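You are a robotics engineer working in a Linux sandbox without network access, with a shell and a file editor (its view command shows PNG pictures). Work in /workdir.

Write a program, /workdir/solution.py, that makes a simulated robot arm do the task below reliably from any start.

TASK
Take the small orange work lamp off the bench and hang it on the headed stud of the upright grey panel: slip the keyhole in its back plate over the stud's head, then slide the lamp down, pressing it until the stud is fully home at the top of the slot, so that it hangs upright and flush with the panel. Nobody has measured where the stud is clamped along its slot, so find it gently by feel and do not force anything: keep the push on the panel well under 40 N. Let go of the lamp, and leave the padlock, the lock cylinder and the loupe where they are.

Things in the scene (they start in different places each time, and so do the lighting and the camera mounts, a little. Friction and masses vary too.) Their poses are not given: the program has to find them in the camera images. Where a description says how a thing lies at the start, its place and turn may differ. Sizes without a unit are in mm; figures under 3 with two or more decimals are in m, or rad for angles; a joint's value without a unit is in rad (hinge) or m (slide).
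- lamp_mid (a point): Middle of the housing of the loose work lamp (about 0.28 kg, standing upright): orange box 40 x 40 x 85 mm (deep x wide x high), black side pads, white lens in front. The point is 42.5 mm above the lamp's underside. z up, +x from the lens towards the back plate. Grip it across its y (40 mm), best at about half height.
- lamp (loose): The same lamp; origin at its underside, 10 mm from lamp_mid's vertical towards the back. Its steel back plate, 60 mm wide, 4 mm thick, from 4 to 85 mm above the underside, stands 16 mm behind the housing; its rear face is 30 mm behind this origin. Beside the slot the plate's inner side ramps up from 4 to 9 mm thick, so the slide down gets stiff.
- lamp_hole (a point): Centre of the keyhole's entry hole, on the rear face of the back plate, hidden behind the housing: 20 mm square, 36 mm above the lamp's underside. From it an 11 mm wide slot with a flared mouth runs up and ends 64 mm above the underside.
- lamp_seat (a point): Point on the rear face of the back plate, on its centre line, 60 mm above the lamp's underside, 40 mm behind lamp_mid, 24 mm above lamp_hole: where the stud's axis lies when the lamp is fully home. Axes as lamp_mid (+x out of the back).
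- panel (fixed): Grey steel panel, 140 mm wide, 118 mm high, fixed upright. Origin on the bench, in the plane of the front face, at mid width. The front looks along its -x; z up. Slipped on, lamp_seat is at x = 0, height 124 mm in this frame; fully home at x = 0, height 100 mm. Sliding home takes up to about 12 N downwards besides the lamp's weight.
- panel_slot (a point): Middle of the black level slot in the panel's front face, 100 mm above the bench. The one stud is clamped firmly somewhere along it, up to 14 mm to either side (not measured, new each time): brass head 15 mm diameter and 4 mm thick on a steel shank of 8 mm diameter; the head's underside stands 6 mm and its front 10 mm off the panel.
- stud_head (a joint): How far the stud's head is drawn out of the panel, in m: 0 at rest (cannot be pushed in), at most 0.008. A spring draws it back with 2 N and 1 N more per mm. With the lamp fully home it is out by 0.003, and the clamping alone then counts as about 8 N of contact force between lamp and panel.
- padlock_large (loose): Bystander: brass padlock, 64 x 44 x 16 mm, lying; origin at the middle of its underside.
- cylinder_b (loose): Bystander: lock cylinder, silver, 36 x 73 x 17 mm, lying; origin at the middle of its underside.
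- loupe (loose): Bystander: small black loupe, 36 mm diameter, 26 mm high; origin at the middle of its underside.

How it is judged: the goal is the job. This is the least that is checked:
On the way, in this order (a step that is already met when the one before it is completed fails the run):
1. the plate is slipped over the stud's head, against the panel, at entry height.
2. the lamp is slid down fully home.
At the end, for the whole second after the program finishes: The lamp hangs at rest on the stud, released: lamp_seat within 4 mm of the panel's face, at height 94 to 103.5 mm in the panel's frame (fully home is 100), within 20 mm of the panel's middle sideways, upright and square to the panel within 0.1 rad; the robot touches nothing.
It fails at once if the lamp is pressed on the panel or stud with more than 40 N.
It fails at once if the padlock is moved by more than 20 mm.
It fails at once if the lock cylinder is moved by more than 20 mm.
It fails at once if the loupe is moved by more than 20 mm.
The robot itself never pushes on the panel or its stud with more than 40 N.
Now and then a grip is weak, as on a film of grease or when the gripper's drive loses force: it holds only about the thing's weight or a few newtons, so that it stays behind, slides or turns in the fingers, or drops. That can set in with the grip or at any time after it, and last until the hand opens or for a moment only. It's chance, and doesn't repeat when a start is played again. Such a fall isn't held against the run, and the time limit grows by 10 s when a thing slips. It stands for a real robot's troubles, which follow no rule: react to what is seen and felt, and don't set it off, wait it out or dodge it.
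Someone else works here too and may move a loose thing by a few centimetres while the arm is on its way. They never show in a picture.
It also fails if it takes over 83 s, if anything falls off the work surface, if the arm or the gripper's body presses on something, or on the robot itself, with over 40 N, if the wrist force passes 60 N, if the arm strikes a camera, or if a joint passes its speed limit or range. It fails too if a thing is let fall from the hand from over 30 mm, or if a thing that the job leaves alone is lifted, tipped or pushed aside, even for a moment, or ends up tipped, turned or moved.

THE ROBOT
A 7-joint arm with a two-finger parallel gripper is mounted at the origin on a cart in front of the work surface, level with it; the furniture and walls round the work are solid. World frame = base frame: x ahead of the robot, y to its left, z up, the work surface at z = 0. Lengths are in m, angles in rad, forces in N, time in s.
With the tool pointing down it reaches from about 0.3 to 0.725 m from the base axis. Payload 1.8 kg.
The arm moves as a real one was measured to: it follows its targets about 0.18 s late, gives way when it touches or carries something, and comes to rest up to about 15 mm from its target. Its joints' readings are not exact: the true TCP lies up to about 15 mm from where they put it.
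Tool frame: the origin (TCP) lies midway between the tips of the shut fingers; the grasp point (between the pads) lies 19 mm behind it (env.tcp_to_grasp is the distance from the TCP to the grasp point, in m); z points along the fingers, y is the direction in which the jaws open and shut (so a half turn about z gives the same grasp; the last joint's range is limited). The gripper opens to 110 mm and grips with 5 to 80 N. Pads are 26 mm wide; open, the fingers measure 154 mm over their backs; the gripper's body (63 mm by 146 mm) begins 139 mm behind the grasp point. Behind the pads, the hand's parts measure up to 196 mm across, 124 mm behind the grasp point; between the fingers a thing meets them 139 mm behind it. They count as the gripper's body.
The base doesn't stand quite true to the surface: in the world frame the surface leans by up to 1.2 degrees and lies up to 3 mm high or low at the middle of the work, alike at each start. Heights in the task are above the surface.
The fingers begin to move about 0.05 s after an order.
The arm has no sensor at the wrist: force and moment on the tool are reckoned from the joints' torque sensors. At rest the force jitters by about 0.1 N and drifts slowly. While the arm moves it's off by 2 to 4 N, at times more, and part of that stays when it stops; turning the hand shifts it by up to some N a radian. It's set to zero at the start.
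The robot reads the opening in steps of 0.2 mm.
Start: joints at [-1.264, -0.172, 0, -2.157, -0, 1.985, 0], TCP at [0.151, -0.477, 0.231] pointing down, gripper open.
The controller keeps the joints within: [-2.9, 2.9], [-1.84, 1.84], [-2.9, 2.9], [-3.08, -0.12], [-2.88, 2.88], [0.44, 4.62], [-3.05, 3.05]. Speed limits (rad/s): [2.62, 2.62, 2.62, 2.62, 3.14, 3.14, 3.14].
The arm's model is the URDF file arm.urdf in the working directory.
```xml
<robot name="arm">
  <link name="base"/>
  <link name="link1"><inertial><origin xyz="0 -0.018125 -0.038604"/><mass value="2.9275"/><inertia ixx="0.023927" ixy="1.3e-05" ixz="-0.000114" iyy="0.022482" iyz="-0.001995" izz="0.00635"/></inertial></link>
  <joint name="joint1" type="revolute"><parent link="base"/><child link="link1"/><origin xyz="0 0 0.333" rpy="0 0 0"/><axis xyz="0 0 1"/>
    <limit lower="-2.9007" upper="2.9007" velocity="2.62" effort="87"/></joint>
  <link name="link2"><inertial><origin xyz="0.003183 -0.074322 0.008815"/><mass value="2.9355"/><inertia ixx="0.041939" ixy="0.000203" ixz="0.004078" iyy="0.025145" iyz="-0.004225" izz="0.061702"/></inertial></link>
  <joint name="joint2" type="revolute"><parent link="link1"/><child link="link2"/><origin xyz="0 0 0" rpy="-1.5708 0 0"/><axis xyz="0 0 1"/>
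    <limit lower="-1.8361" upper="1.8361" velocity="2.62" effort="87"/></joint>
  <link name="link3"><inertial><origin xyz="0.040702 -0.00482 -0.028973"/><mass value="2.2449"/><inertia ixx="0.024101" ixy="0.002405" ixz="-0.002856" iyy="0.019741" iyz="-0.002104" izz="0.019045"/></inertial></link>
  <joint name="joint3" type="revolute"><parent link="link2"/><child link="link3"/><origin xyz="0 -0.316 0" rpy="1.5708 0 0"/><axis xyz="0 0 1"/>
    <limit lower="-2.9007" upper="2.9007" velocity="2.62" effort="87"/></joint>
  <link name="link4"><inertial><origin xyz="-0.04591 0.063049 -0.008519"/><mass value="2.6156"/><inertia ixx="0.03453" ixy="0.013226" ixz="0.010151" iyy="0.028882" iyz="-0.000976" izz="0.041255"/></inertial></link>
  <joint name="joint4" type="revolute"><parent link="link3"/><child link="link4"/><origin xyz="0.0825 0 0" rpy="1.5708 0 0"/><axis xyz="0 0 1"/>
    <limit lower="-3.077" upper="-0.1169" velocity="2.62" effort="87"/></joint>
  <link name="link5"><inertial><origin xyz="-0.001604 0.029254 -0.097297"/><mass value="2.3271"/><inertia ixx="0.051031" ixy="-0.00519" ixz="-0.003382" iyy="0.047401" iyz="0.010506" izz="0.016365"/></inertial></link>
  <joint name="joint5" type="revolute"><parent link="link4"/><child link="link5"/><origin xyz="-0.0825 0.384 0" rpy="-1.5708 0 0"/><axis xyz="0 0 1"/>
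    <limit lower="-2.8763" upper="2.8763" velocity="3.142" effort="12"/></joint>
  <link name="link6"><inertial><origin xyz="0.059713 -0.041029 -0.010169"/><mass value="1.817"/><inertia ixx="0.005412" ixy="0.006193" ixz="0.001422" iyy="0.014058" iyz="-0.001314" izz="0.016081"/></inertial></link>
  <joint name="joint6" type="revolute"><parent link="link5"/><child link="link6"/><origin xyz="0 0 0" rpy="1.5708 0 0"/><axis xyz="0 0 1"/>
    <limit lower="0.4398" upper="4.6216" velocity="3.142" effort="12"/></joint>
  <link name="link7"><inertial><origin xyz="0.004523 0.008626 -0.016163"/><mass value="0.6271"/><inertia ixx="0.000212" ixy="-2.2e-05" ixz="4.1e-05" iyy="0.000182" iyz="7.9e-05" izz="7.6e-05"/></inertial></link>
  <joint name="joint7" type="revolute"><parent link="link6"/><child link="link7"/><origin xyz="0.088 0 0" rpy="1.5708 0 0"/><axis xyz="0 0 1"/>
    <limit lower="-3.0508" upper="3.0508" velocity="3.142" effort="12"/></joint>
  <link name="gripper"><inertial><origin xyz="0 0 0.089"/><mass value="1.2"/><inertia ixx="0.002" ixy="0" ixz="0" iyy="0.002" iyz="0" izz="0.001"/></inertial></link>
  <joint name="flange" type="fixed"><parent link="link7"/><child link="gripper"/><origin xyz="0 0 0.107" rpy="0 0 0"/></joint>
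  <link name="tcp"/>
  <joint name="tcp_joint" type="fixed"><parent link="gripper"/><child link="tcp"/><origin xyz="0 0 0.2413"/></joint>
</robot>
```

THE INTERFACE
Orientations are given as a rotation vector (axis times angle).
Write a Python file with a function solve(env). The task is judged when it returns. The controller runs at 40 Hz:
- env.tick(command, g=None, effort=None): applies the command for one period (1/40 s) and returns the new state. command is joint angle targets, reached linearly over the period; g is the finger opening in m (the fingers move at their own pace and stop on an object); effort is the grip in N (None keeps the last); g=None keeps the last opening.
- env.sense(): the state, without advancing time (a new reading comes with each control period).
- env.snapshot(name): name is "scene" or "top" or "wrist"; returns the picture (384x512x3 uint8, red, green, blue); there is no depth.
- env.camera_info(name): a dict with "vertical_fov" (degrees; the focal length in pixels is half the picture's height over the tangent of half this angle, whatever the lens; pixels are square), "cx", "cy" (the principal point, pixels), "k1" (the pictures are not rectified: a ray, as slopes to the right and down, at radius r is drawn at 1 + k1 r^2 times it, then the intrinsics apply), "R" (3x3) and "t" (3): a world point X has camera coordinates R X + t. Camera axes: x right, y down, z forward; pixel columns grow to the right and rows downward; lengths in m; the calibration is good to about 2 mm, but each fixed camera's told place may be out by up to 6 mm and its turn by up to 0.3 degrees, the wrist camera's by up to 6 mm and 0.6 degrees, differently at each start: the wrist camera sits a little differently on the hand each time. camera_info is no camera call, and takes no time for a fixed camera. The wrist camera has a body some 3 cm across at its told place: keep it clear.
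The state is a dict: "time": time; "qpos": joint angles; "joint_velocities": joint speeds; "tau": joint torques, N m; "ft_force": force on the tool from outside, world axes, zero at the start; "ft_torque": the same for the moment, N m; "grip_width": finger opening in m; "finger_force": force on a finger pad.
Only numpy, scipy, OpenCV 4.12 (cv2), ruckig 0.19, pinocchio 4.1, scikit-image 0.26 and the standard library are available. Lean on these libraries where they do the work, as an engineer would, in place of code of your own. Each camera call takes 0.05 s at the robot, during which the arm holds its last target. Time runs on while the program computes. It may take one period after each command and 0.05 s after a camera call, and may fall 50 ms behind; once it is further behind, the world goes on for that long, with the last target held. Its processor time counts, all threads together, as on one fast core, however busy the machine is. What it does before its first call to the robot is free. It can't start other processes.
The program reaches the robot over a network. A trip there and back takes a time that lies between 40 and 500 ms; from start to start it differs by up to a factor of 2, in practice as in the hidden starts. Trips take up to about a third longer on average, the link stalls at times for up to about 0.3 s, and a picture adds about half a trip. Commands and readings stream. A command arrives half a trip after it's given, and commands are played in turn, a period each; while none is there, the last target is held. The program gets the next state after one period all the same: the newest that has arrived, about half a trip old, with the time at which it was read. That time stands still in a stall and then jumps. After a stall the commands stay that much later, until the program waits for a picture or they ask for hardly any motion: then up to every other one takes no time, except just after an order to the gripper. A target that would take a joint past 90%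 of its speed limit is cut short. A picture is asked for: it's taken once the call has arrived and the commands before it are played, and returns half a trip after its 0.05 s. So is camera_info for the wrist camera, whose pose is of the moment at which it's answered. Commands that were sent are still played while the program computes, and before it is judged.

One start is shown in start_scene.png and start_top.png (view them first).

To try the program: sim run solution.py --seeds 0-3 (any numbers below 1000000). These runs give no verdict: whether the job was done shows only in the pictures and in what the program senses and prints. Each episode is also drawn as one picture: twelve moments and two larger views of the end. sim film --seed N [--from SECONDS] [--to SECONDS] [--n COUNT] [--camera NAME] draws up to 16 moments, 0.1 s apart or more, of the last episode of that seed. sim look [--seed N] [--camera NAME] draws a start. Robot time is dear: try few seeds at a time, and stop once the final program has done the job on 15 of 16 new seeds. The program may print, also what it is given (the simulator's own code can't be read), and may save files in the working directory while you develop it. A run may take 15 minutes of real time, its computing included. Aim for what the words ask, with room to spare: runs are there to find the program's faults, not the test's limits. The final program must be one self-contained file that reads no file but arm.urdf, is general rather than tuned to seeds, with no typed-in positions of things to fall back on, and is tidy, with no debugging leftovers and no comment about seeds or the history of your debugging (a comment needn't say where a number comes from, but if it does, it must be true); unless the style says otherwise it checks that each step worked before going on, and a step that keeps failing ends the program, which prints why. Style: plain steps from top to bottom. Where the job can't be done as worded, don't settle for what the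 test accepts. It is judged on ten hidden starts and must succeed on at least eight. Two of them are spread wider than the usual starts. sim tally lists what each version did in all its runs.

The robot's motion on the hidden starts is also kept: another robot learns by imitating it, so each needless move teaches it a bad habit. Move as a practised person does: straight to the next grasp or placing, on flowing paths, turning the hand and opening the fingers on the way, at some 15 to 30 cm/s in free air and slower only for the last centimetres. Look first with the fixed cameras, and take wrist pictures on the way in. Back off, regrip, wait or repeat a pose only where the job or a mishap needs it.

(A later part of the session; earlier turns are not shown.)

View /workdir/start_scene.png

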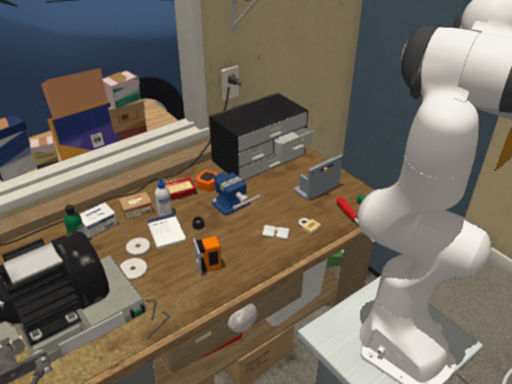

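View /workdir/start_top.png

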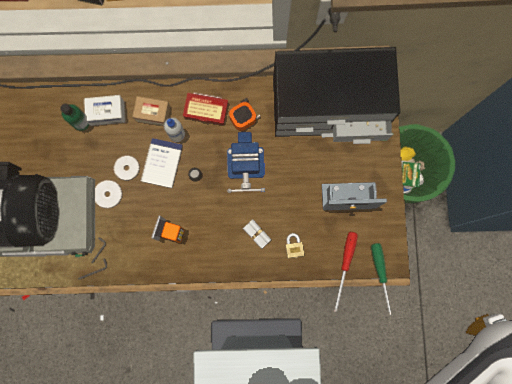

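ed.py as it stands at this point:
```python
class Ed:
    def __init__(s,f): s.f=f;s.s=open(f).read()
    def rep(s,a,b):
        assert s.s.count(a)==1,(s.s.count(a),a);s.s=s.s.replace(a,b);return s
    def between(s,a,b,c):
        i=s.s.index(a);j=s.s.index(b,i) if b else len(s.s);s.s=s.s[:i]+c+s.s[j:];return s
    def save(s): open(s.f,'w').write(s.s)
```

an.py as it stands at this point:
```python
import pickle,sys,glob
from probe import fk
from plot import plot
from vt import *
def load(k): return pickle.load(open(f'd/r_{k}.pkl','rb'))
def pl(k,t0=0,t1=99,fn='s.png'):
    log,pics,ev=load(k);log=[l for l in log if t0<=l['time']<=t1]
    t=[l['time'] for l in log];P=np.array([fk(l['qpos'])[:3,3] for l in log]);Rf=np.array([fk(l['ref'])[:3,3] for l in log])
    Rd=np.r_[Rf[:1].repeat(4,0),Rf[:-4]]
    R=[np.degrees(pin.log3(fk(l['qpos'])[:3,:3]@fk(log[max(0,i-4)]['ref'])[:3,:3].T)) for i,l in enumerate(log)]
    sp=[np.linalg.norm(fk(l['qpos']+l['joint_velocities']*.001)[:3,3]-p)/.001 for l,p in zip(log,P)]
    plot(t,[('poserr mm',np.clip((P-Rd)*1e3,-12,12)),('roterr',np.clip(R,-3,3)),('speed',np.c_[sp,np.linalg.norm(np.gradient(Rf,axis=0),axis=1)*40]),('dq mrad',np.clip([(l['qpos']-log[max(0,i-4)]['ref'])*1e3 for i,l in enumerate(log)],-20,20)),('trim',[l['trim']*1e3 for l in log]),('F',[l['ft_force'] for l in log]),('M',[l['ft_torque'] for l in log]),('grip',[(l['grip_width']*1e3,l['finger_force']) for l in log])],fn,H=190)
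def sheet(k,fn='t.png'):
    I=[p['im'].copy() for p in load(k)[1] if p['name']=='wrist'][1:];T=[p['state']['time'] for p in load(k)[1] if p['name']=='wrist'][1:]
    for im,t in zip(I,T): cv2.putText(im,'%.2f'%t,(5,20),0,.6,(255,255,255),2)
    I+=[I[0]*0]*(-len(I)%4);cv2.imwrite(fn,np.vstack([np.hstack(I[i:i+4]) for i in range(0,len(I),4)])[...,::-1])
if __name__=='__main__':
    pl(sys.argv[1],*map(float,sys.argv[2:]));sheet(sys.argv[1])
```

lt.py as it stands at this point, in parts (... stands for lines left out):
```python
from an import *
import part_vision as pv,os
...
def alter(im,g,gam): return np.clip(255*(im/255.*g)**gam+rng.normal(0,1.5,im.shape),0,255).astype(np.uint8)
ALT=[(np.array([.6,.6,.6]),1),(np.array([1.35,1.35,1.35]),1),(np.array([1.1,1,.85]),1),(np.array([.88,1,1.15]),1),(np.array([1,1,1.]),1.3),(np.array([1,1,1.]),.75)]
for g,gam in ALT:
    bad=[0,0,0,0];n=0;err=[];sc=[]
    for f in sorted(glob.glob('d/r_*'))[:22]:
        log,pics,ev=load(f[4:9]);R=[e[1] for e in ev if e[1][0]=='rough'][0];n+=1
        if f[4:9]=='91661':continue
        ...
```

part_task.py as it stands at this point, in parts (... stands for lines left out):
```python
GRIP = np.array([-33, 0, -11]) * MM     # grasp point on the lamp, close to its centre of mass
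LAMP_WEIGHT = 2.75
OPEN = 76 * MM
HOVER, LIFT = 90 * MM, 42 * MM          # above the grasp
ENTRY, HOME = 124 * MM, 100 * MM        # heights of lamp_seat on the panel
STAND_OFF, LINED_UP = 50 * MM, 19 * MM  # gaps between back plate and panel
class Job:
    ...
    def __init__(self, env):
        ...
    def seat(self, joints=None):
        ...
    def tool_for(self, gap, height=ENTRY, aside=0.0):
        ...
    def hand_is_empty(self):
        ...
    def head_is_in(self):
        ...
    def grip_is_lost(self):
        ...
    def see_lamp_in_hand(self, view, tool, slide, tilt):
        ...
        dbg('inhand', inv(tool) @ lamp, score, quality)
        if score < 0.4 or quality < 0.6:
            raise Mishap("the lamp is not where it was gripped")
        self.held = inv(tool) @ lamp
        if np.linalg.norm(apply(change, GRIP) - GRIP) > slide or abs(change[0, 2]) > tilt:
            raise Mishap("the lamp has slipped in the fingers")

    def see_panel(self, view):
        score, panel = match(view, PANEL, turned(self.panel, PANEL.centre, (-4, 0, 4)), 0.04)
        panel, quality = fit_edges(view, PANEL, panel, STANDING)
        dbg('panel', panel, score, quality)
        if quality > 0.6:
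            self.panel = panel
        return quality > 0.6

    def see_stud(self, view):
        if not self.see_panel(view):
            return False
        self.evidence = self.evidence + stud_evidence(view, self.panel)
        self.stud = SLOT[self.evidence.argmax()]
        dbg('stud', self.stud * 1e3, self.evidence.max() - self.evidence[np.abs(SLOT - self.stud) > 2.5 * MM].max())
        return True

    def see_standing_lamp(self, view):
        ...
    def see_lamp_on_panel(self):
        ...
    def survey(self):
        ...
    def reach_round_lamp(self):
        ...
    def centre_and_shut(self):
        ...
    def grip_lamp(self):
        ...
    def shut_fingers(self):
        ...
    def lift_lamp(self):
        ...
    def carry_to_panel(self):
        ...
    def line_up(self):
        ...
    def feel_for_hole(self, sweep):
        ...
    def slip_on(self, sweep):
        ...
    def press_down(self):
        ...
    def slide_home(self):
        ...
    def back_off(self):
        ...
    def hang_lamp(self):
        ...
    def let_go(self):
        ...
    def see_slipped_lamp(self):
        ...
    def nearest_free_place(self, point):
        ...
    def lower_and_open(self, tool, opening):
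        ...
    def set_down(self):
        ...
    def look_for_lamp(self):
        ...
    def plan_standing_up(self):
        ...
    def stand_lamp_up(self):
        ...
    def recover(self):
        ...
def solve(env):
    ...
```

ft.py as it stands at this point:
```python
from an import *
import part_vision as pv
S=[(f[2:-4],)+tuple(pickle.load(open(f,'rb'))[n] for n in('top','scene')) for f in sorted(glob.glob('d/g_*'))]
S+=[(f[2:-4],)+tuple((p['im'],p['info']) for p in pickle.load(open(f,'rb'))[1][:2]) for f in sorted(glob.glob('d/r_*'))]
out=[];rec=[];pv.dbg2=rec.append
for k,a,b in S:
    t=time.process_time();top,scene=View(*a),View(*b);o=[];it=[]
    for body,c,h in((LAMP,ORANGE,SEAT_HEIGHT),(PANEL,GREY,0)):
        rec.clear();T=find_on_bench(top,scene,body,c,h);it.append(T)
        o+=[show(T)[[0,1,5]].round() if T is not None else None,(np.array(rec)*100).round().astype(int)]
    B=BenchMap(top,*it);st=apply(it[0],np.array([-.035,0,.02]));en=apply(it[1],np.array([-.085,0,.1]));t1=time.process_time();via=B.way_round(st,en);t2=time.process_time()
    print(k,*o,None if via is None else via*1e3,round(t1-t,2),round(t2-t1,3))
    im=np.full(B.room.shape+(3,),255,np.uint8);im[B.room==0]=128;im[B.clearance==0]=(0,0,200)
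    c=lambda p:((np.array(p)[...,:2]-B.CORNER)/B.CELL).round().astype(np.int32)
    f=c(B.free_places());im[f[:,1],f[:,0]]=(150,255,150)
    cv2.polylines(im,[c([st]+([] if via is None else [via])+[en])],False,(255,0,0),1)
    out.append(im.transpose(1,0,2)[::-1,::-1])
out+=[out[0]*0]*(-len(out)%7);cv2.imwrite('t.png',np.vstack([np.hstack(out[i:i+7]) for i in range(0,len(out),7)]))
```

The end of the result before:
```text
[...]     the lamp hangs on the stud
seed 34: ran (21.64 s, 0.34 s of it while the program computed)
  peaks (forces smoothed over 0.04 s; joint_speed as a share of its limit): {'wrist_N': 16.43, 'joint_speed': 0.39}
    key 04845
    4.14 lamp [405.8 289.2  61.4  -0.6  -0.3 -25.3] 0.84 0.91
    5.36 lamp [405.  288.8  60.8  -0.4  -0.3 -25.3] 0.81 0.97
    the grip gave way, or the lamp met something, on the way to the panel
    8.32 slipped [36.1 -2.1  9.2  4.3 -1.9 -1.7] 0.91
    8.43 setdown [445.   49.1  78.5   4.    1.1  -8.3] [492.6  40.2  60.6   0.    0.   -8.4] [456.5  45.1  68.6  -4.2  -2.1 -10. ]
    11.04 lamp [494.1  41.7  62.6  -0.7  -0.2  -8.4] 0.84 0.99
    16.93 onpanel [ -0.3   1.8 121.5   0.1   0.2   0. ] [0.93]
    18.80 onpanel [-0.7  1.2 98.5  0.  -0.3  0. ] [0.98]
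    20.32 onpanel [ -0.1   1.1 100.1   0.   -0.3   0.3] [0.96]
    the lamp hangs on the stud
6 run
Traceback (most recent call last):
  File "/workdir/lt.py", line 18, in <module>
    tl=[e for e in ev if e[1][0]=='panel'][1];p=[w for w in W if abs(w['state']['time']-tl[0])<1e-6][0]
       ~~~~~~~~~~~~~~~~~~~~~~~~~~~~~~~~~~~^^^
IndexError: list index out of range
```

```bash
cd /workdir; export OMP_NUM_THREADS=1 OPENBLAS_NUM_THREADS=1; sed -i "s/if f\[4:9\]=='91661':continue/if len([e for e in ev if e[1][0]=='panel'])<2 or f[4:9]=='91661':continue/" lt.py; python3 lt.py
cat part_vision.py part_arm.py part_task.py | grep -v "dbg(" > solution.py; cat solution.py
```

```text
[0.6 0.6 0.6] 1 22 [np.int64(0), np.int64(0), 0, np.int64(0)] [0.1 0.2 0.2] [76.1 74.5]
[1.4 1.4 1.4] 1 22 [np.int64(1), np.int64(0), 2, np.int64(0)] [0.  0.1 0.6] [32.6 76.5]
[1.1 1.  0.8] 1 22 [np.int64(0), np.int64(1), 2, np.int64(0)] [0.  0.2 0.2] [42.6 73.2]
[0.9 1.  1.1] 1 22 [np.int64(0), np.int64(0), 0, np.int64(0)] [0.1 0.2 0.2] [56.6 78.3]
[1. 1. 1.] 1.3 22 [np.int64(0), np.int64(0), 0, np.int64(0)] [0.1 0.1 0.2] [78.1 76.2]
[1. 1. 1.] 0.75 22 [np.int64(1), np.int64(0), 0, np.int64(0)] [0.  0.3 0.2] [50.9 78.2]
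"""Hang the work lamp on the stud of the panel.

The fixed cameras give rough poses of lamp and panel.  The wrist camera then measures both in the
same picture, so the errors of the joint readings and of the camera's mount drop out of the fit
between keyhole and stud.  The last centimetre and the slide down are done by feel.
"""
import itertools
from collections import deque

import cv2
import numpy as np
import pinocchio as pin
from ruckig import InputParameter, Ruckig, Trajectory
from scipy.interpolate import CubicHermiteSpline

cv2.setNumThreads(1)
MM = 1e-3
X, Y, Z = np.eye(3)


class Mishap(Exception):
    """Something went wrong that a fresh grip can put right."""


class Failed(Exception):
    """The job cannot go on; the message says why."""


# ------------------------------------------------------------------ poses (4 x 4 matrices)

def pose(position=(0, 0, 0), rotation=np.eye(3)):
    T = np.eye(4)
    T[:3, :3], T[:3, 3] = rotation, position
    return T


def turn(axis, angle):
    return pin.exp3(axis * float(angle))


def inv(T):
    return pose(-T[:3, :3].T @ T[:3, 3], T[:3, :3].T)


def apply(T, points):
    return points @ T[:3, :3].T + T[:3, 3]


def shifted(T, offset):
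    return pose(T[:3, 3] + offset, T[:3, :3])


def heading(T):
    return np.arctan2(T[1, 0], T[0, 0])


def angle_between(A, B):
    return np.linalg.norm(pin.log3(A[:3, :3].T @ B[:3, :3]))


def ramp(value, low, high):
    return np.clip((value - low) / (high - low), 0, 1)


# ------------------------------------------------------------------ shapes of lamp and panel

ORANGE, BLACK, GREY, BACKGROUND = 0, 1, 2, -1


class Body:
    """A rigid thing made of boxes, each given as (colour, x range, y range, z range) in mm."""

    def __init__(self, boxes, spacing):
        self.colours = np.array([box[0] for box in boxes])
        self.low, self.high = np.array([box[1:] for box in boxes]).transpose(2, 0, 1) * MM
        self.centre = (self.low.min(0) + self.high.max(0)) / 2
        self.radius = np.linalg.norm(self.high.max(0) - self.centre)
        points, tangents = [], []
        for low, high in zip(self.low, self.high):
            for axis in range(3):
                length = high[axis] - low[axis]
                count = max(2, round(length / spacing))
                ranges = [(a, b) for a, b in zip(low, high)]
                ranges[axis] = low[axis] + length * (np.arange(count) + 1) / (count + 1)
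                if length > 2 * MM:
                    points += itertools.product(*ranges)
                    tangents += [np.eye(3)[axis]] * (4 * count)
        self.edge_points, self.edge_tangents = np.array(points), np.array(tangents)

    def cast(self, T, eye, rays):
        """Colour and distance (in ray lengths) of what each ray meets when the body is at T."""
        eye = apply(inv(T), eye)
        inverse = (1 / (T[:3, :3].T @ rays.T + 1e-12)).astype(np.float32)[None]
        a = (self.low - eye).astype(np.float32)[:, :, None] * inverse
        b = (self.high - eye).astype(np.float32)[:, :, None] * inverse
        enter, leave = np.minimum(a, b).max(1), np.maximum(a, b).min(1)
        enter[enter > leave] = np.inf
        distance = enter.min(0)
        return np.where(np.isfinite(distance), self.colours[enter.argmin(0)], BACKGROUND), distance


# The lamp's frame is at lamp_seat, with +x out of the back and z up.
LAMP_BOXES = [(ORANGE, (-60, -20), (-19.5, 19.5), (-60, 24)),     # housing
              (GREY, (-4, 0), (-30, 30), (-56, 25)),              # back plate
              (BLACK, (-20, -4), (-20, 20), (11, 25)),            # upper spacer
              (BLACK, (-20, -4), (-20, 20), (-60, -42)),          # lower spacer
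              (BLACK, (-53, -27), (-20.2, 20.2), (-41, 9)),       # side pads
              (BLACK, (-61.5, -60), (-15.5, 15.5), (-34, 17)),    # lens frame
              (GREY, (-61.8, -61.5), (-13, 13), (-31.5, 15))]     # lens
LAMP = Body(LAMP_BOXES, 4 * MM)
# Keyhole and switch tell which end of a lying lamp is its top.
FALLEN_LAMP = Body(LAMP_BOXES + [(ORANGE, (0, 0.2), (-10, 10), (-34, -12)),
                                 (ORANGE, (0, 0.2), (-5.5, 5.5), (-12, 4)),
                                 (BLACK, (-61, -60), (-4.5, 4.5), (-49.5, -40.5))], 4 * MM)
SEAT_HEIGHT = 60 * MM       # lamp_seat above the lamp's underside

PANEL = Body([(GREY, (0, 9.6), (-69.8, 69.8), (0, 118)),          # upright plate
              (GREY, (9.6, 70), (-70, 70), (0, 6)),               # foot
              (GREY, (9.6, 56), (53, 58.5), (6, 65)),             # ribs
              (GREY, (9.6, 56), (-58.5, -53), (6, 65)),
              (BLACK, (-0.2, 0), (-28.5, 28.5), (96, 104))], 5 * MM)  # slot
STUD_HEIGHT = 100 * MM


# ------------------------------------------------------------------ seeing

# How far a guessed pose may be out, along and about the thing's own axes.
UPRIGHT = [0.005, 0.005, 0.001, 0.002, 0.002, 0.1]
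STANDING = [0.01, 0.01, 0.01, 0.02, 0.02, 0.2]
LYING = [0.01, 0.01, 0.01, 0.04, 0.04, 0.04]
IN_HAND = [0.01, 0.004, 0.01, 0.03, 0.15, 0.1]
ON_PANEL = [0.005, 0.004, 0.02, 0.01, 0.01, 0.03]


class View:
    """One picture and the camera that took it."""

    def __init__(self, image, info, camera=None):
        self.image = image.astype(np.float32)
        self.focal = image.shape[0] / 2 / np.tan(np.radians(info["vertical_fov"]) / 2)
        self.centre, self.k1 = np.array([info["cx"], info["cy"]]), info["k1"]
        self.camera = inv(pose(info["t"], info["R"])) if camera is None else camera
        self.eye = self.camera[:3, 3]
        red, green, blue = cv2.split(self.image)
        bright = np.maximum(np.maximum(red, green), blue) + 1
        self.saturation = 1 - (np.minimum(np.minimum(red, green), blue) + 1) / bright
        lit = ramp(self.saturation, 0.64, 0.76) * ramp(red - blue, 90, 140) * ramp(green / bright, 0.91, 0.81)
        shaded = ramp(self.saturation, 0.72, 0.82) * ramp(red - blue, 35, 60) * ramp(green / bright, 0.62, 0.55)
        orange = np.maximum(lit, shaded) * ramp(green / bright, 0.25, 0.35)
        black = ramp(bright, 90, 60) * ramp(self.saturation, 0.5, 0.35)
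        grey = ramp(self.saturation * ramp(bright, 0, 60), 0.38, 0.24)
        self.colours = cv2.merge([orange, black, grey])

    def project(self, points):
        p = (points - self.eye) @ self.camera[:3, :3]
        p = p[..., :2] / p[..., 2:]
        return self.centre + self.focal * p * (1 + self.k1 * (p * p).sum(-1, keepdims=True))

    def rays(self, pixels):
        p = drawn = (pixels - self.centre) / self.focal
        for _ in range(3):
            p = drawn / (1 + self.k1 * (p * p).sum(-1, keepdims=True))
        return np.concatenate([p, np.ones_like(p[..., :1])], -1) @ self.camera[:3, :3].T

    def at_height(self, pixel, height):
        ray = self.rays(pixel)
        return self.eye + ray * (height - self.eye[2]) / ray[2]

    def sample(self, pixels, layer=None):
        """The picture (or a layer made from it) at a 2-D array of pixel positions."""
        return cv2.remap(self.image if layer is None else layer, pixels.astype(np.float32), None,
                         cv2.INTER_LINEAR, borderMode=cv2.BORDER_REPLICATE)


def match(view, body, guesses, reach):
    """Slide each guessed pose up to `reach` sideways over the picture and compare colours.

    The guesses lie about one place.  Returns the best (score from -1 to 1, pose)."""
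    middle = np.mean([apply(T, body.centre) for T in guesses], 0)
    scale = view.focal / np.linalg.norm(middle - view.eye)
    half = 24
    step = 1.15 * body.radius * scale / half
    slack = int(reach * scale / step) + 1
    ticks = np.arange(-half - slack, half + slack + 1) * step
    pixel = view.project(middle)
    grid = np.stack(np.meshgrid(ticks, ticks), -1) + pixel
    seen = view.sample(grid, view.colours)
    rays = view.rays(grid[slack:-slack, slack:-slack].reshape(-1, 2))
    best = (-1.0, guesses[0])
    for T in guesses:
        drawn = body.cast(T, view.eye, rays)[0].reshape(2 * half + 1, -1)
        inside = drawn != BACKGROUND
        rim = 0.5 * (cv2.dilate(inside.astype(np.uint8), np.ones((7, 7))) - inside)
        template = np.dstack([2 * ((drawn == c) - rim * (c != BLACK)) for c in (ORANGE, BLACK, GREY)])
        _, top, _, where = cv2.minMaxLoc(cv2.matchTemplate(seen, template.astype(np.float32), cv2.TM_CCORR))
        score = (top - inside.sum() + rim.sum()) / (inside.sum() + rim.sum() + 1)
        if score > best[0]:
            found = view.at_height(pixel + (np.array(where) - slack) * step, middle[2])
            best = (score, shifted(T, found - middle))
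    return best


def fit_edges(view, body, guess, spread, hidden_by=None):
    """Refine a pose until the body's edges lie on those of the picture.

    `spread` is how far the guess may be out along and about the body's own axes, `hidden_by` a
    (body, pose) that may be in the way.  Returns the pose and the share of the visible edge points
    that found an edge."""
    T = guess
    for search in (7, 5, 3, 2, 2):
        points = apply(T, body.edge_points)
        pixels = view.project(points)
        usable = ((body.cast(T, view.eye, points - view.eye)[1] > 0.998)
                  & (pixels > 4).all(1) & (pixels < np.array(view.image.shape[1::-1]) - 5).all(1))
        if hidden_by is not None:
            usable &= hidden_by[0].cast(hidden_by[1], view.eye, points - view.eye)[1] > 1
        if usable.sum() < 20:
            return guess, 0.0
        local, pixels = body.edge_points[usable], pixels[usable]
        along = view.project(apply(T, local + body.edge_tangents[usable] * MM)) - pixels
        normals = along[:, ::-1] * [1, -1] / (np.linalg.norm(along, axis=1, keepdims=True) + 1e-9)

        # Look across each edge for a step in colour.  Where two materials meet the saturation
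        # steps too, which tells the edge from a shadow's.
        sides = [body.cast(T, view.eye, view.rays(pixels + side * normals))[0] for side in (-1, 1)]
        outline = (sides[0] != sides[1]) & (np.minimum(*sides) <= ORANGE)
        offsets = np.arange(-search - 1, search + 1.1, 0.5)
        line = pixels[:, None] + normals[:, None] * offsets[:, None]
        colour, saturation = view.sample(line), view.sample(line, view.saturation)
        strength = np.linalg.norm(colour[:, 3:] - colour[:, :-3], axis=2)
        material = 0.15 + ramp(np.abs(saturation[:, 3:] - saturation[:, :-3]), 0.03, 0.2)
        offsets = offsets[:-3] + 0.75
        left, peak, right = strength[:, :-2], strength[:, 1:-1], strength[:, 2:]
        merit = (np.sqrt(peak) * (peak >= np.maximum(left, right)) * (peak > 14)
                 * np.where(outline[:, None], material[:, 1:-1], 1) * np.exp(-(offsets[1:-1] / search) ** 2))
        pick = (np.arange(len(local)), merit.argmax(1))
        found = merit[pick] > 0.8
        curve = np.minimum(left[pick] - 2 * peak[pick] + right[pick], -1e-3)
        wanted = offsets[1:-1][pick[1]] + 0.25 * (left[pick] - right[pick]) / curve

        # Robust least squares for a small motion of the body, held back by the guess.
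        tiny = 1e-5
        motions = [tiny * e for e in np.eye(3)] + [tiny * np.cross(e, local) for e in np.eye(3)]
        J = np.stack([((view.project(apply(T, local + m)) - pixels) * normals).sum(1) / tiny for m in motions], 1)
        prior = 1 / np.asarray(spread) ** 2
        back = inv(T) @ guess
        back = np.r_[back[:3, 3], pin.log3(back[:3, :3])]
        motion, weight = np.zeros(6), found * 1.0
        for width in search * np.array([0.8, 0.5, 0.35, 0.3]):
            weight = found / (1 + ((wanted - J @ motion) / width) ** 2) ** 2
            motion = np.linalg.solve((J.T * weight) @ J + np.diag(prior), (J.T * weight) @ wanted + prior * back)
        T = T @ pose(motion[:3], pin.exp3(motion[3:]))
    return T, np.mean(found & (np.abs(wanted - J @ motion) < 1))


def turned(T, point, degrees):
    """The pose T turned by each of the angles about the vertical through one of its own points."""
    pivot = pose(apply(T, point))
    return [pivot @ pose(rotation=turn(Z, np.radians(a))) @ inv(pivot) @ T for a in degrees]


def patches_of(view, colour, size, height):
    """Places within reach, at that height, where the picture has a patch of the colour and about
    the size; the clearest first."""
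    size = view.focal * size / np.linalg.norm(view.at_height(view.centre, height) - view.eye)
    layer = view.colours[..., colour]
    blobs = cv2.GaussianBlur(layer, (0, 0), 0.3 * size) - cv2.GaussianBlur(layer, (0, 0), 0.9 * size)
    rows, columns = np.nonzero((blobs == cv2.dilate(blobs, np.ones((15, 15)))) & (blobs > 0.04))
    places = [view.at_height(np.array([columns[i], rows[i]]), height) for i in np.argsort(-blobs[rows, columns])]
    return [p for p in places if p[0] > 0.25 and np.hypot(p[0], p[1]) < 0.78]


def find_on_bench(top, scene, body, colour, origin_height):
    """Rough pose of an upright body anywhere within the arm's reach, from the fixed cameras."""
    best = (0.47, None)
    for place in patches_of(top, colour, body.radius, origin_height + body.centre[2])[:10]:
        for angles in (range(0, 180, 12), range(180, 360, 12)):
            score, T = match(top, body, turned(pose(place - body.centre), body.centre, angles), 0.035)
            if score > 0:
                T, quality = fit_edges(top, body, T, UPRIGHT)
                scene_score, in_scene = match(scene, body, [T], 0.015)
                merit = (score + scene_score + 2 * quality + 2 * fit_edges(scene, body, in_scene, UPRIGHT)[1]) / 6
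                best = max(best, (merit, T), key=lambda fit: fit[0])
        if best[0] > 0.7:
            break
    return best[1]


def find_fallen_lamp(view, places, bench_height):
    """Pose of the lamp, standing or lying on any side, about one of the places; or None."""
    on_side = [turn(X, side * np.pi / 2) @ turn(Z, side * np.radians(10)) for side in (-1, 1)]
    places = [p for i, p in enumerate(places) if all(np.linalg.norm((p - q)[:2]) > 0.04 for q in places[:i])]
    best = (0.68, None)
    for place, rest in itertools.product(places, [np.eye(3), turn(Y, np.pi / 2), turn(Y, -np.pi / 2), *on_side]):
        T = pose([*(place - rest @ LAMP.centre)[:2], bench_height - (LAMP.edge_points @ rest[2]).min()], rest)
        score, lamp = match(view, FALLEN_LAMP, turned(T, LAMP.centre, range(0, 360, 15)), 0.05)
        for end in (0, 180) if score > 0.2 else ():
            lamp_here = match(view, FALLEN_LAMP, turned(lamp, LAMP.centre, end + np.arange(-8, 9, 4)), 0.015)[1]
< truncated lines 305-787 >
...         return
            arm.wait(0.4)
        raise Failed("the wrist camera does not show the panel")

    def line_up(self):
        """Bring the keyhole just in front of the stud's head."""
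        arm = self.arm
        arm.move(self.tool_for(LINED_UP), SLOW)
        if not arm.run(stop=self.grip_is_lost):
            raise Mishap("the grip gave way in front of the panel")
        view, tool = arm.look()
        self.see_stud(view)
        self.see_lamp_in_hand(view, tool, slide=5 * MM, tilt=0.06)
        arm.move(self.tool_for(LINED_UP - 2 * MM), SLOW)
        arm.wait(1.5, until=lambda: np.linalg.norm(self.seat()[1:] - [self.stud, ENTRY]) < 1.2 * MM)

    def feel_for_hole(self, sweep):
        """With the plate resting on the stud's head, slide it about until the head drops in."""
        arm = self.arm
        for side, rise in ((0, -4), (1, -4), (-1, -4), (-1, 0), (1, 0), (1, -9), (-1, -9), (-1, 4), (1, 4)):
            arm.move(self.tool_for(7 * MM, ENTRY + rise * MM, side * sweep), CREEP / 2)
            if not arm.run(stop=lambda: self.head_is_in() or self.grip_is_lost()):
                break
        return self.head_is_in()

    def slip_on(self, sweep):
        """Press the plate lightly towards the panel, feeling for the hole up to `sweep` to each
        side if the head does not go in.  True once the plate lies against the panel."""
        arm, inwards, across, free = self.arm, self.panel[:3, 0], self.panel[:3, 1], self.arm.moment
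        arm.move(self.tool_for(-1.5 * MM), CREEP)
        arm.run(stop=lambda: (arm.moment - free) @ across / WRIST_LEVER > 2.5)
        arm.yielding, arm.push, arm.push_point = inwards[None], 2.5 * inwards, self.held[:3, 3]
        if not arm.wait(0.3, until=self.head_is_in):
            if not self.feel_for_hole(sweep):
                return False
            self.stud = self.seat()[1]
            arm.move(self.tool_for(-2 * MM), CREEP)
            arm.run()
        arm.wait(1.0, until=lambda: self.seat()[0] > -1.5 * MM)
        seat = self.see_lamp_on_panel()
        return (self.seat() if seat is None else seat)[0] > -3.5 * MM

    def press_down(self):
        """Slide down along the panel, pressing harder as it gets stiff, until the slot's end is
        felt.  The push inwards grows too, or the lamp would tip away.  True if the end was felt."""
        arm, up = self.arm, self.panel[:3, 2]
        arm.yielding, arm.push_point = np.eye(3), apply(self.held, GRIP / 2)
        free, press, heights = arm.force @ up, 0.0, deque([np.inf], maxlen=7)
        arm.move(self.tool_for(-2 * MM, HOME - 5 * MM), 1.3 * CREEP)
        for _ in range(round(4 / DT)):
            height = self.seat()[2]
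            heights.append(height)
            felt, still = arm.force @ up - free, heights[0] - height < 0.4 * MM
            enough = 14 + 6 * ramp(height, HOME - 1 * MM, HOME + 3 * MM)
            if felt > enough and still or height < HOME - 6 * MM:
                break
            if felt < enough - 1.5 or still:
                behind = height - self.seat(arm.sent[0])[2]
                press = min(press + 18 * DT * ramp(behind, 0, 2 * MM), 22)
            arm.push = self.panel[:3, :3] @ [2 + 0.12 * press, 0, -press]
            arm.tick()
        return felt > 14 and still

    def slide_home(self):
        """Slide the lamp fully home, with a fresh grip if the fingers slide instead of the lamp.
        False if the stud is not in the slot."""
        arm = self.arm
        for _ in range(4):
            end_felt = self.press_down()
            arm.relax()
            seat = self.see_lamp_on_panel()
            if end_felt and (self.seat() if seat is None else seat)[2] < HOME + 3.5 * MM:
                return True
            if seat is None or seat[0] < -8.5 * MM or seat[2] > HOME + 17 * MM:
                return False
            print("the lamp is not pressed home yet: taking a fresh grip")
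            arm.weight = 0.0
            arm.set_opening(56 * MM, 0.2)
            arm.move(self.lamp @ self.grasp, SLOW)
            arm.run()
            self.shut_fingers()
            self.held, arm.weight = inv(arm.tool()) @ self.lamp, LAMP_WEIGHT
        raise Failed("the lamp does not slide fully home")

    def back_off(self):
        """Take the lamp away from the stud.  False if the stud turns out to hold it."""
        arm = self.arm
        arm.relax()
        free = arm.force
        pulling = lambda: np.linalg.norm(arm.force - free) > 16 or (arm.force - free) @ self.panel[:3, 0] > 7
        for gap in (-self.seat()[0], LINED_UP + 6 * MM):
            arm.move(self.tool_for(gap), CREEP)
            if not arm.run(stop=pulling):
                break
        if arm.wait(0.4, until=pulling) or self.seat()[0] > -LINED_UP:
            arm.move(self.tool_for(0, self.seat()[2]), CREEP)
            arm.run()
            return False
        return True

    def hang_lamp(self):
        """Slip the keyhole over the head and slide the lamp home, feeling wider on later tries."""
        off_the_stud = True
        for sweep in (5 * MM, 16 * MM, 16 * MM):
            if off_the_stud:
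                self.line_up()
            if (not off_the_stud or self.slip_on(sweep)) and self.slide_home():
                return
            if self.hand_is_empty():
                raise Mishap("the lamp has dropped at the panel")
            print("the stud is not in the slot: backing off to look again")
            off_the_stud = self.back_off()
            if off_the_stud:
                self.carry_to_panel()
        raise Failed("the stud does not go into the keyhole")

    def let_go(self):
        """Open, withdraw upwards and check that the lamp hangs where it should."""
        arm = self.arm
        arm.weight = 0.0
        arm.set_opening(OPEN, 0.25)
        arm.move(shifted(arm.tool(), 70 * MM * Z), SLOW)
        arm.run()
        arm.wait(0.2)
        seat = self.see_lamp_on_panel()
        if seat is None or seat[2] < HOME - 20 * MM:
            raise Mishap("the lamp does not hang on the stud")
        if abs(seat[0]) > 4 * MM or abs(seat[2] - HOME) > 5 * MM:
            raise Failed("the lamp hangs, but not flush and fully home")

    # -- after a mishap

    def see_slipped_lamp(self):
        """Measure the lamp wherever it has got to between the shut fingers."""
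        view, tool = self.arm.look()
        fits = []
        for slid, pitch in itertools.product(np.arange(0, 50, 12) * MM, np.radians(np.arange(-40, 41, 10))):
            guess = tool @ pose(slid * Z) @ inv(self.grasp) @ pose(GRIP, turn(Y, pitch)) @ pose(-GRIP)
            fits.append(match(view, LAMP, [guess], 0.015))
        fits = [fit_edges(view, LAMP, lamp, IN_HAND) for _, lamp in sorted(fits, key=lambda fit: -fit[0])[:4]]
        lamp, quality = max(fits, key=lambda fit: fit[1])
        if quality > 0.55:
            self.held = inv(tool) @ lamp
        return quality > 0.55

    def nearest_free_place(self, point):
        """Where the grasp point of the standing lamp would be on bare bench, nearest to `point`."""
        places = self.bench.free_places()
        if self.bench.clearance_at(self.stood) > 0.06 or not len(places):
            places = np.vstack([places, self.stood[:2]])
        return np.r_[places[np.linalg.norm(places - point[:2], axis=1).argmin()], self.stood[2]]

    def lower_and_open(self, tool, opening):
        """Go down to that tool pose, or until the lamp meets the bench, and let go."""
        arm = self.arm
        arm.move(shifted(tool, -8 * MM * Z), SLOW / 3)
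        arm.wait(0.25)
        free = arm.force[2]
        arm.run(stop=lambda: arm.force[2] - free > 5)
        arm.weight = 0.0
        arm.wait(0.2)
        arm.set_opening(opening, 0.3)

    def set_down(self):
        """Stand the lamp on the bench from however it now sits in the fingers."""
        arm = self.arm
        lamp = arm.tool() @ self.held
        upright = turn(Z, np.arctan2(-lamp[0, 1], lamp[1, 1]))
        place = self.nearest_free_place(apply(lamp, GRIP))
        self.lamp = pose(place - upright @ GRIP, upright)
        pitch = np.arcsin(self.held[0, 2])
        tool = self.lamp @ pose(GRIP, turn(Y, pitch - np.clip(pitch, -0.35, 0.35))) @ pose(-GRIP) @ inv(self.held)
        if np.linalg.norm((place - apply(lamp, GRIP))[:2]) > 15 * MM:
            above = shifted(tool, 1.2 * LIFT * Z)
            arm.move(above, 1.2 * SLOW, self.bench.way_round(arm.goal[:3], above[:3, 3]))
            if not arm.run(0.2, stop=self.hand_is_empty):
                raise Mishap("the lamp has dropped")
        self.lower_and_open(tool, OPEN)

    def look_for_lamp(self):
        """Rise and search the bench below the hand, then wherever the scene camera shows orange."""
        arm, bench_height = self.arm, self.stood[2] - GRIP[2] - SEAT_HEIGHT
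        spots = [arm.tool()[:3, 3] + 0.02 * arm.tool()[:3, 0]]
        arm.move(shifted(arm.tool(), max(0.15 - arm.tool()[2, 3], 0) * Z), SLOW)
        arm.run(0.4)
        for attempt in range(4):
            if attempt == 1:
                scene = View(self.env.snapshot("scene"), self.env.camera_info("scene"))
                spots += sorted(patches_of(scene, ORANGE, 0.04, 0.03), key=lambda p: np.linalg.norm(p - spots[0]))
            if attempt >= len(spots):
                break
            facing = turn(Z, arm.goal[5] if attempt == 0 else np.arctan2(spots[attempt][1], spots[attempt][0]))
            arm.move(pose([*(spots[attempt] - 0.04 * facing[:, 0])[:2], 0.2], facing @ DOWN), FAST)
            arm.run()
            arm.wait(0.2)
            view = arm.look()[0]
            lamp = find_fallen_lamp(view, [spots[attempt], *patches_of(view, ORANGE, 0.04, 0.04)[:3]], bench_height)
            if lamp is not None and apply(lamp, LAMP.centre)[2] < bench_height + 65 * MM:
                self.lamp = lamp
                return
        raise Failed("the lamp is nowhere to be seen standing or lying on the bench")

    def plan_standing_up(self):
        """Tool poses for taking the lying lamp with a leaning hand and for standing it on the
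        bench with the hand leaning the other way, and the opening that this needs."""
        arm, up = self.arm, self.lamp[2, :3]
        if abs(up[1]) > abs(up[0]):     # on a side: across lens and back plate
            point, jaws, width = np.array([-31, 11 * np.sign(up[1]), -12]) * MM, X, 62 * MM
        elif up[0] > 0:                 # on its lens: across the back plate
            point, jaws, width = np.array([-10, 0, -12]) * MM, Y, 60 * MM
        else:                           # on its back: across the housing
            point, jaws, width = np.array([-40, 0, -12]) * MM, Y, 40 * MM
        outwards = np.cross(jaws, Z) * np.sign(np.cross(jaws, Z) @ up)
        place = self.nearest_free_place(apply(self.lamp, point))
        bulk = np.array([*itertools.product((-32, 32), (-98, 98), [-143]),          # hand
                         *itertools.product((-90, 90), (-50, 50), (-220, -350))]) * MM  # camera, wrist
        best = (np.inf, None, None)
        for lean, side, angle in itertools.product(np.radians([45, 35, 55, 25]), (-1, 1), range(0, 360, 30)):
            fingers = -np.cos(lean) * outwards - np.sin(lean) * Z
            grasp = pose(point + self.env.tcp_to_grasp * fingers,
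                         np.column_stack([np.cross(side * jaws, fingers), side * jaws, fingers]))
            upright = turn(Z, np.radians(angle))
            take, put = self.lamp @ grasp, pose(place - upright @ GRIP, upright) @ grasp
            corners = np.vstack([apply(take, bulk), apply(put, bulk)])
            if (np.any((corners[:, 2] < 0.135) & (self.bench.clearance_at(corners) < 0.03))
                    or np.linalg.norm(corners[:, :2], axis=1).min() < 0.17):
                continue
            travel = arm.joint_travel([shifted(take, HOVER * Z), take, shifted(take, 0.11 * Z),
                                       shifted(put, 0.07 * Z), put, shifted(put, 0.12 * Z)])
            best = min(best, (travel + 4 * abs(lean - np.pi / 4), take, put), key=lambda plan: plan[0])
        if best[1] is None:
            raise Failed("the lamp has fallen over where the hand cannot stand it up")
        return best[1], best[2], width + 28 * MM

    def stand_lamp_up(self):
        arm = self.arm
        take, put, arm.opening = self.plan_standing_up()
        opening, grasp = arm.opening, inv(self.lamp) @ take
        arm.move(shifted(take, HOVER * Z), FAST)
        arm.run()
        view = arm.look()[0]
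        lamp, quality = fit_edges(view, FALLEN_LAMP, match(view, FALLEN_LAMP, [self.lamp], 0.02)[1], LYING)
        if quality > 0.7:
            take = lamp @ grasp
        arm.move(take, SLOW / 2)
        arm.wait(0.2)
        free = arm.force[2]
        if not arm.run(stop=lambda: arm.force[2] - free > 8):
            raise Mishap("a finger met something beside the fallen lamp")
        self.shut_fingers()
        arm.weight = LAMP_WEIGHT
        for tool, speed in ((shifted(take, 0.11 * Z), SLOW), (shifted(put, 0.07 * Z), FAST)):
            arm.move(tool, speed)
            arm.run(0.3)
        self.lower_and_open(put, opening)
        arm.move(shifted(put, 0.12 * Z), SLOW)
        arm.run(0.3)
        self.lamp = put @ inv(grasp)

    def recover(self):
        """Put right whatever went wrong, and return the step to go on with."""
        arm, force_had_gone = self.arm, self.grip_is_lost()
        arm.halt()
        if arm.opening == 0 and not self.hand_is_empty():
            seen = self.see_slipped_lamp()
            slip = self.grasp @ self.held
            slight = np.linalg.norm(apply(slip, GRIP) - GRIP) < 15 * MM and abs(slip[0, 2]) < 0.15
            if seen and slight and force_had_gone and not self.grip_is_lost():
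                lifted = apply(arm.tool() @ self.held, GRIP)[2] - self.stood[2] > 0.8 * LIFT
                return self.carry_to_panel if lifted else self.lift_lamp
            if not arm.wait(DT if seen else 0.4, until=self.hand_is_empty):
                self.set_down()
                return self.grip_lamp
        arm.weight, arm.opening = 0.0, OPEN
        arm.relax()
        self.look_for_lamp()
        if self.lamp[2, 2] < 0.9:
            print("the lamp has fallen over: standing it up")
            self.stand_lamp_up()
        return self.reach_round_lamp


def solve(env):
    job = Job(env)
    steps = [job.reach_round_lamp, job.grip_lamp, job.lift_lamp, job.carry_to_panel, job.hang_lamp, job.let_go]
    try:
        job.survey()
        for attempt in range(7):
            try:
                first = steps.index(job.recover()) if attempt else 0
                for step in steps[first:]:
                    step()
                print("the lamp hangs on the stud")
                return
            except Mishap as mishap:
                print(mishap)
        raise Failed("too many mishaps")
    except Failed as failure:
        print(f"stopped: {failure}")
```

```bash
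cd /workdir; export OMP_NUM_THREADS=1 OPENBLAS_NUM_THREADS=1; python3 - <<'E'
from ed import Ed
e=Ed('part_vision.py')
e.rep("        red, green, blue = cv2.split(self.image)\n","        red, green, blue = self.balanced = cv2.split(self.image * white_balance(self.image))\n".replace(" = self.balanced",""))
e.rep("ramp(green / bright, 0.91, 0.81)","ramp(green / bright, 0.98, 0.88)")
e.rep("class View:",'''def white_balance(image):
    """Gains that bring the bench's wood to its usual colour, whatever the light."""
    pixels = image[::6, ::6].reshape(-1, 3)
    green, blue = pixels[:, 1:].T / (pixels[:, 0] + 1)
    wood = pixels[(np.abs(green - 0.74) < 0.13) & (np.abs(blue - 0.44) < 0.16) & (pixels[:, 0] > 60)]
    if len(wood) < 0.15 * len(pixels):
        return np.ones(3, np.float32)
    gains = WOOD / np.median(wood, 0)
    return (gains * np.clip(gains[1], 0.7, 1.2) / gains[1]).astype(np.float32)


class View:''')
e.rep("ON_PANEL = [0.005, 0.004, 0.02, 0.01, 0.01, 0.03]\n","ON_PANEL = [0.005, 0.004, 0.02, 0.01, 0.01, 0.03]\n\nWOOD = np.array([145, 107, 65])\n")
e.rep("motion, weight = np.zeros(6), found * 1.0","motion = np.zeros(6)")
e.save()
e=Ed('part_task.py')
e.rep('''    def stand_lamp_up(self):
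''','''    def stand_lamp_up(self):
        """Take the lying lamp, turn it upright and stand it on the bench."""
''')
e.rep('''        self.shut_fingers()
        arm.weight = LAMP_WEIGHT
        for''','''        self.shut_fingers()
        if self.hand_is_empty():
            raise Mishap("the fingers missed the fallen lamp")
        arm.weight = LAMP_WEIGHT
        for''')
e.rep("if felt > enough and still or height","if (felt > enough and still) or height")
e.rep("        score, panel = match(view, PANEL, turned(self.panel, PANEL.centre, (-4, 0, 4)), 0.04)\n","        panel = match(view, PANEL, turned(self.panel, PANEL.centre, (-4, 0, 4)), 0.04)[1]\n").rep("dbg('panel', panel, score, quality)","dbg('panel', panel, quality)")
e.rep("    def see_panel(self, view):\n",'    def see_panel(self, view):\n        """Measure the panel.  False if it is not seen clearly."""\n')
e.rep("    def see_stud(self, view):\n",'    def see_stud(self, view):\n        """Measure the panel, and add what this picture tells about the stud\'s place."""\n')
e.save()
E
sed -i 's/^ALT=\[/ALT=[(np.ones(3),1),/' lt.py; python3 lt.py
sed -i 's/;pv.dbg2=rec.append//' ft.py; python3 ft.py | awk '{print $1,$0}' | grep -c None; python3 - <<'E'
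from an import *
for f in sorted(glob.glob('d/g_2*')):
    d=pickle.load(open(f,'rb'));print([white_balance(d[n][0].astype(np.float32))*100 for n in('top','scene','wrist')])
E
```

View /workdir/t.png

```text
[1. 1. 1.] 1 22 [np.int64(0), np.int64(0), 0, np.int64(0)] [0.1 0.2 0.2] [72.3 76. ]
[0.6 0.6 0.6] 1 22 [np.int64(0), np.int64(0), 0, np.int64(0)] [0.  0.2 0.2] [79.4 75.6]
[1.4 1.4 1.4] 1 22 [np.int64(0), np.int64(0), 0, np.int64(0)] [0.  0.1 0.6] [57.8 75.1]
[1.1 1.  0.8] 1 22 [np.int64(0), np.int64(1), 0, np.int64(0)] [0.1 0.2 0.2] [72.5 77. ]
[0.9 1.  1.1] 1 22 [np.int64(0), np.int64(0), 0, np.int64(0)] [0.1 0.2 0.2] [64.5 76.4]
[1. 1. 1.] 1.3 22 [np.int64(0), np.int64(0), 0, np.int64(0)] [0.1 0.2 0.2] [74. 75.]
[1. 1. 1.] 0.75 22 [np.int64(0), np.int64(0), 0, np.int64(0)] [0.  0.3 0.2] [55.9 76.4]
43
[array([116.9, 118.9, 127.5], dtype=float32), array([118.9, 118.9, 120.4], dtype=float32), array([100., 100., 100.], dtype=float32)]
[array([118.9, 117.6, 122.6], dtype=float32), array([106.6, 103.9, 100. ], dtype=float32), array([100., 100., 100.], dtype=float32)]
[array([119.6, 120. , 120.1], dtype=float32), array([102.1, 100. , 101.6], dtype=float32), array([100., 100., 100.], dtype=float32)]
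[array([116.5, 120. , 127.9], dtype=float32), array([94.8, 93. , 98.5], dtype=float32), array([100., 100., 100.], dtype=float32)]
[array([104.3, 105.9, 116.1], dtype=float32), array([103.6, 101.9, 106.6], dtype=float32), array([100., 100., 100.], dtype=float32)]
[array([107.4, 112.6, 127.5], dtype=float32), array([112.4, 103.9, 100. ], dtype=float32), array([100., 100., 100.], dtype=float32)]
[array([119.2, 120. , 121.5], dtype=float32), array([96.7, 96.4, 97. ], dtype=float32), array([100., 100., 100.], dtype=float32)]
[array([119.4, 120. , 128.7], dtype=float32), array([ 97.3,  95.5, 100. ], dtype=float32), array([100., 100., 100.], dtype=float32)]
```

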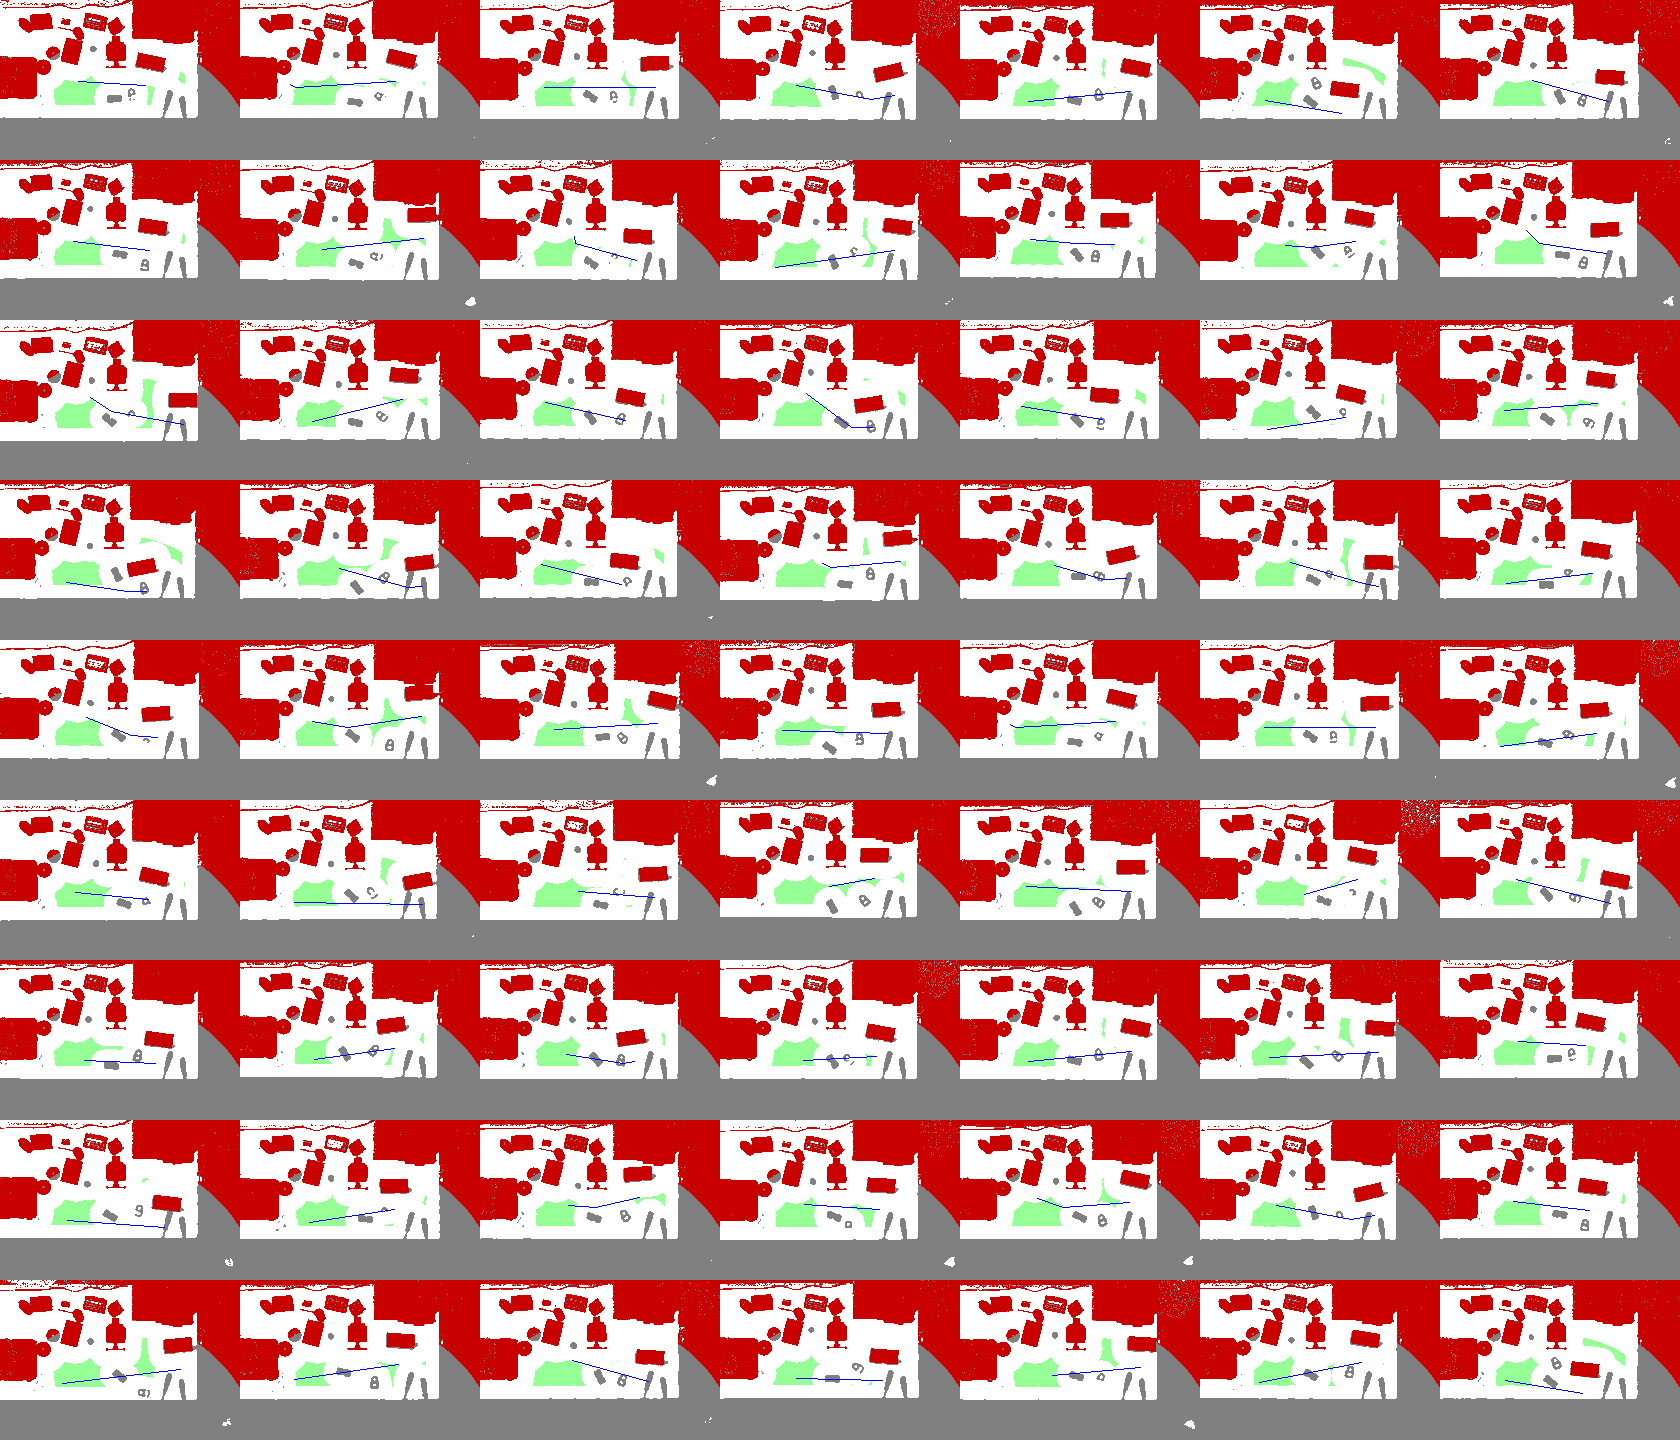

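```bash
cd /workdir; cat part_vision.py part_arm.py part_task.py | grep -v "dbg(" > solution.py; python3 -c "import solution"; grep -n "f0\|dbg\|seed" solution.py; awk 'length>120' solution.py; wc -l solution.py; sim run solution.py --seeds 2000-2007
```

```text
1097 solution.py
seed 2000: ran (16.46 s, 0.35 s of it while the program computed)
  peaks (forces smoothed over 0.04 s; joint_speed as a share of its limit): {'wrist_N': 16.96, 'joint_speed': 0.33}; upsets: ['lamp was moved 18 mm at 3.1 s']
  printed:
    the lamp hangs on the stud
seed 2001: ran (23.91 s, 0.33 s of it while the program computed)
  peaks (forces smoothed over 0.04 s; joint_speed as a share of its limit): {'wrist_N': 14.43, 'joint_speed': 0.4}
  printed:
    the lamp has slipped in the fingers
    the lamp hangs on the stud
seed 2002: ran (15.52 s, 0.24 s of it while the program computed)
  peaks (forces smoothed over 0.04 s; joint_speed as a share of its limit): {'wrist_N': 14.32, 'joint_speed': 0.37}
  printed:
    the lamp hangs on the stud
seed 2003: ran (17.06 s, 0.33 s of it while the program computed)
  peaks (forces smoothed over 0.04 s; joint_speed as a share of its limit): {'wrist_N': 14.3, 'joint_speed': 0.34}
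  printed:
    the lamp hangs on the stud
seed 2004: ran (16.97 s, 0.23 s of it while the program computed)
  peaks (forces smoothed over 0.04 s; joint_speed as a share of its limit): {'wrist_N': 16.17, 'joint_speed': 0.48}; upsets: ['lamp was moved 35 mm at 3.1 s']
  printed:
    the lamp hangs on the stud
seed 2005: ran (16.43 s, 0.17 s of it while the program computed)
  peaks (forces smoothed over 0.04 s; joint_speed as a share of its limit): {'wrist_N': 13.15, 'joint_speed': 0.36}; upsets: ['lamp was moved 27 mm at 3.5 s']
  printed:
    the lamp hangs on the stud
seed 2006: ran (16.21 s, 0.47 s of it while the program computed)
  peaks (forces smoothed over 0.04 s; joint_speed as a share of its limit): {'wrist_N': 14.3, 'joint_speed': 0.33}; upsets: ['lamp was moved 24 mm at 3.3 s']
  printed:
    the lamp hangs on the stud
seed 2007: ran (22.27 s, 0.33 s of it while the program computed)
  peaks (forces smoothed over 0.04 s; joint_speed as a share of its limit): {'wrist_N': 20.39, 'joint_speed': 0.36}; upsets: ['lamp was moved 34 mm at 3.1 s']
  printed:
    the grip gave way on lifting
    the lamp is not pressed home yet: taking a fresh grip
    the lamp hangs on the stud
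seed 2000 drawn, picture: /workdir/pics/film_95_2000.png
seed 2001 drawn, picture: /workdir/pics/film_95_2001.png
seed 2002 drawn, picture: /workdir/pics/film_95_2002.png
seed 2003 drawn, picture: /workdir/pics/film_95_2003.png
seed 2004 drawn, picture: /workdir/pics/film_95_2004.png
seed 2005 drawn, picture: /workdir/pics/film_95_2005.png
seed 2006 drawn, picture: /workdir/pics/film_95_2006.png
seed 2007 drawn, picture: /workdir/pics/film_95_2007.png
8 run
```

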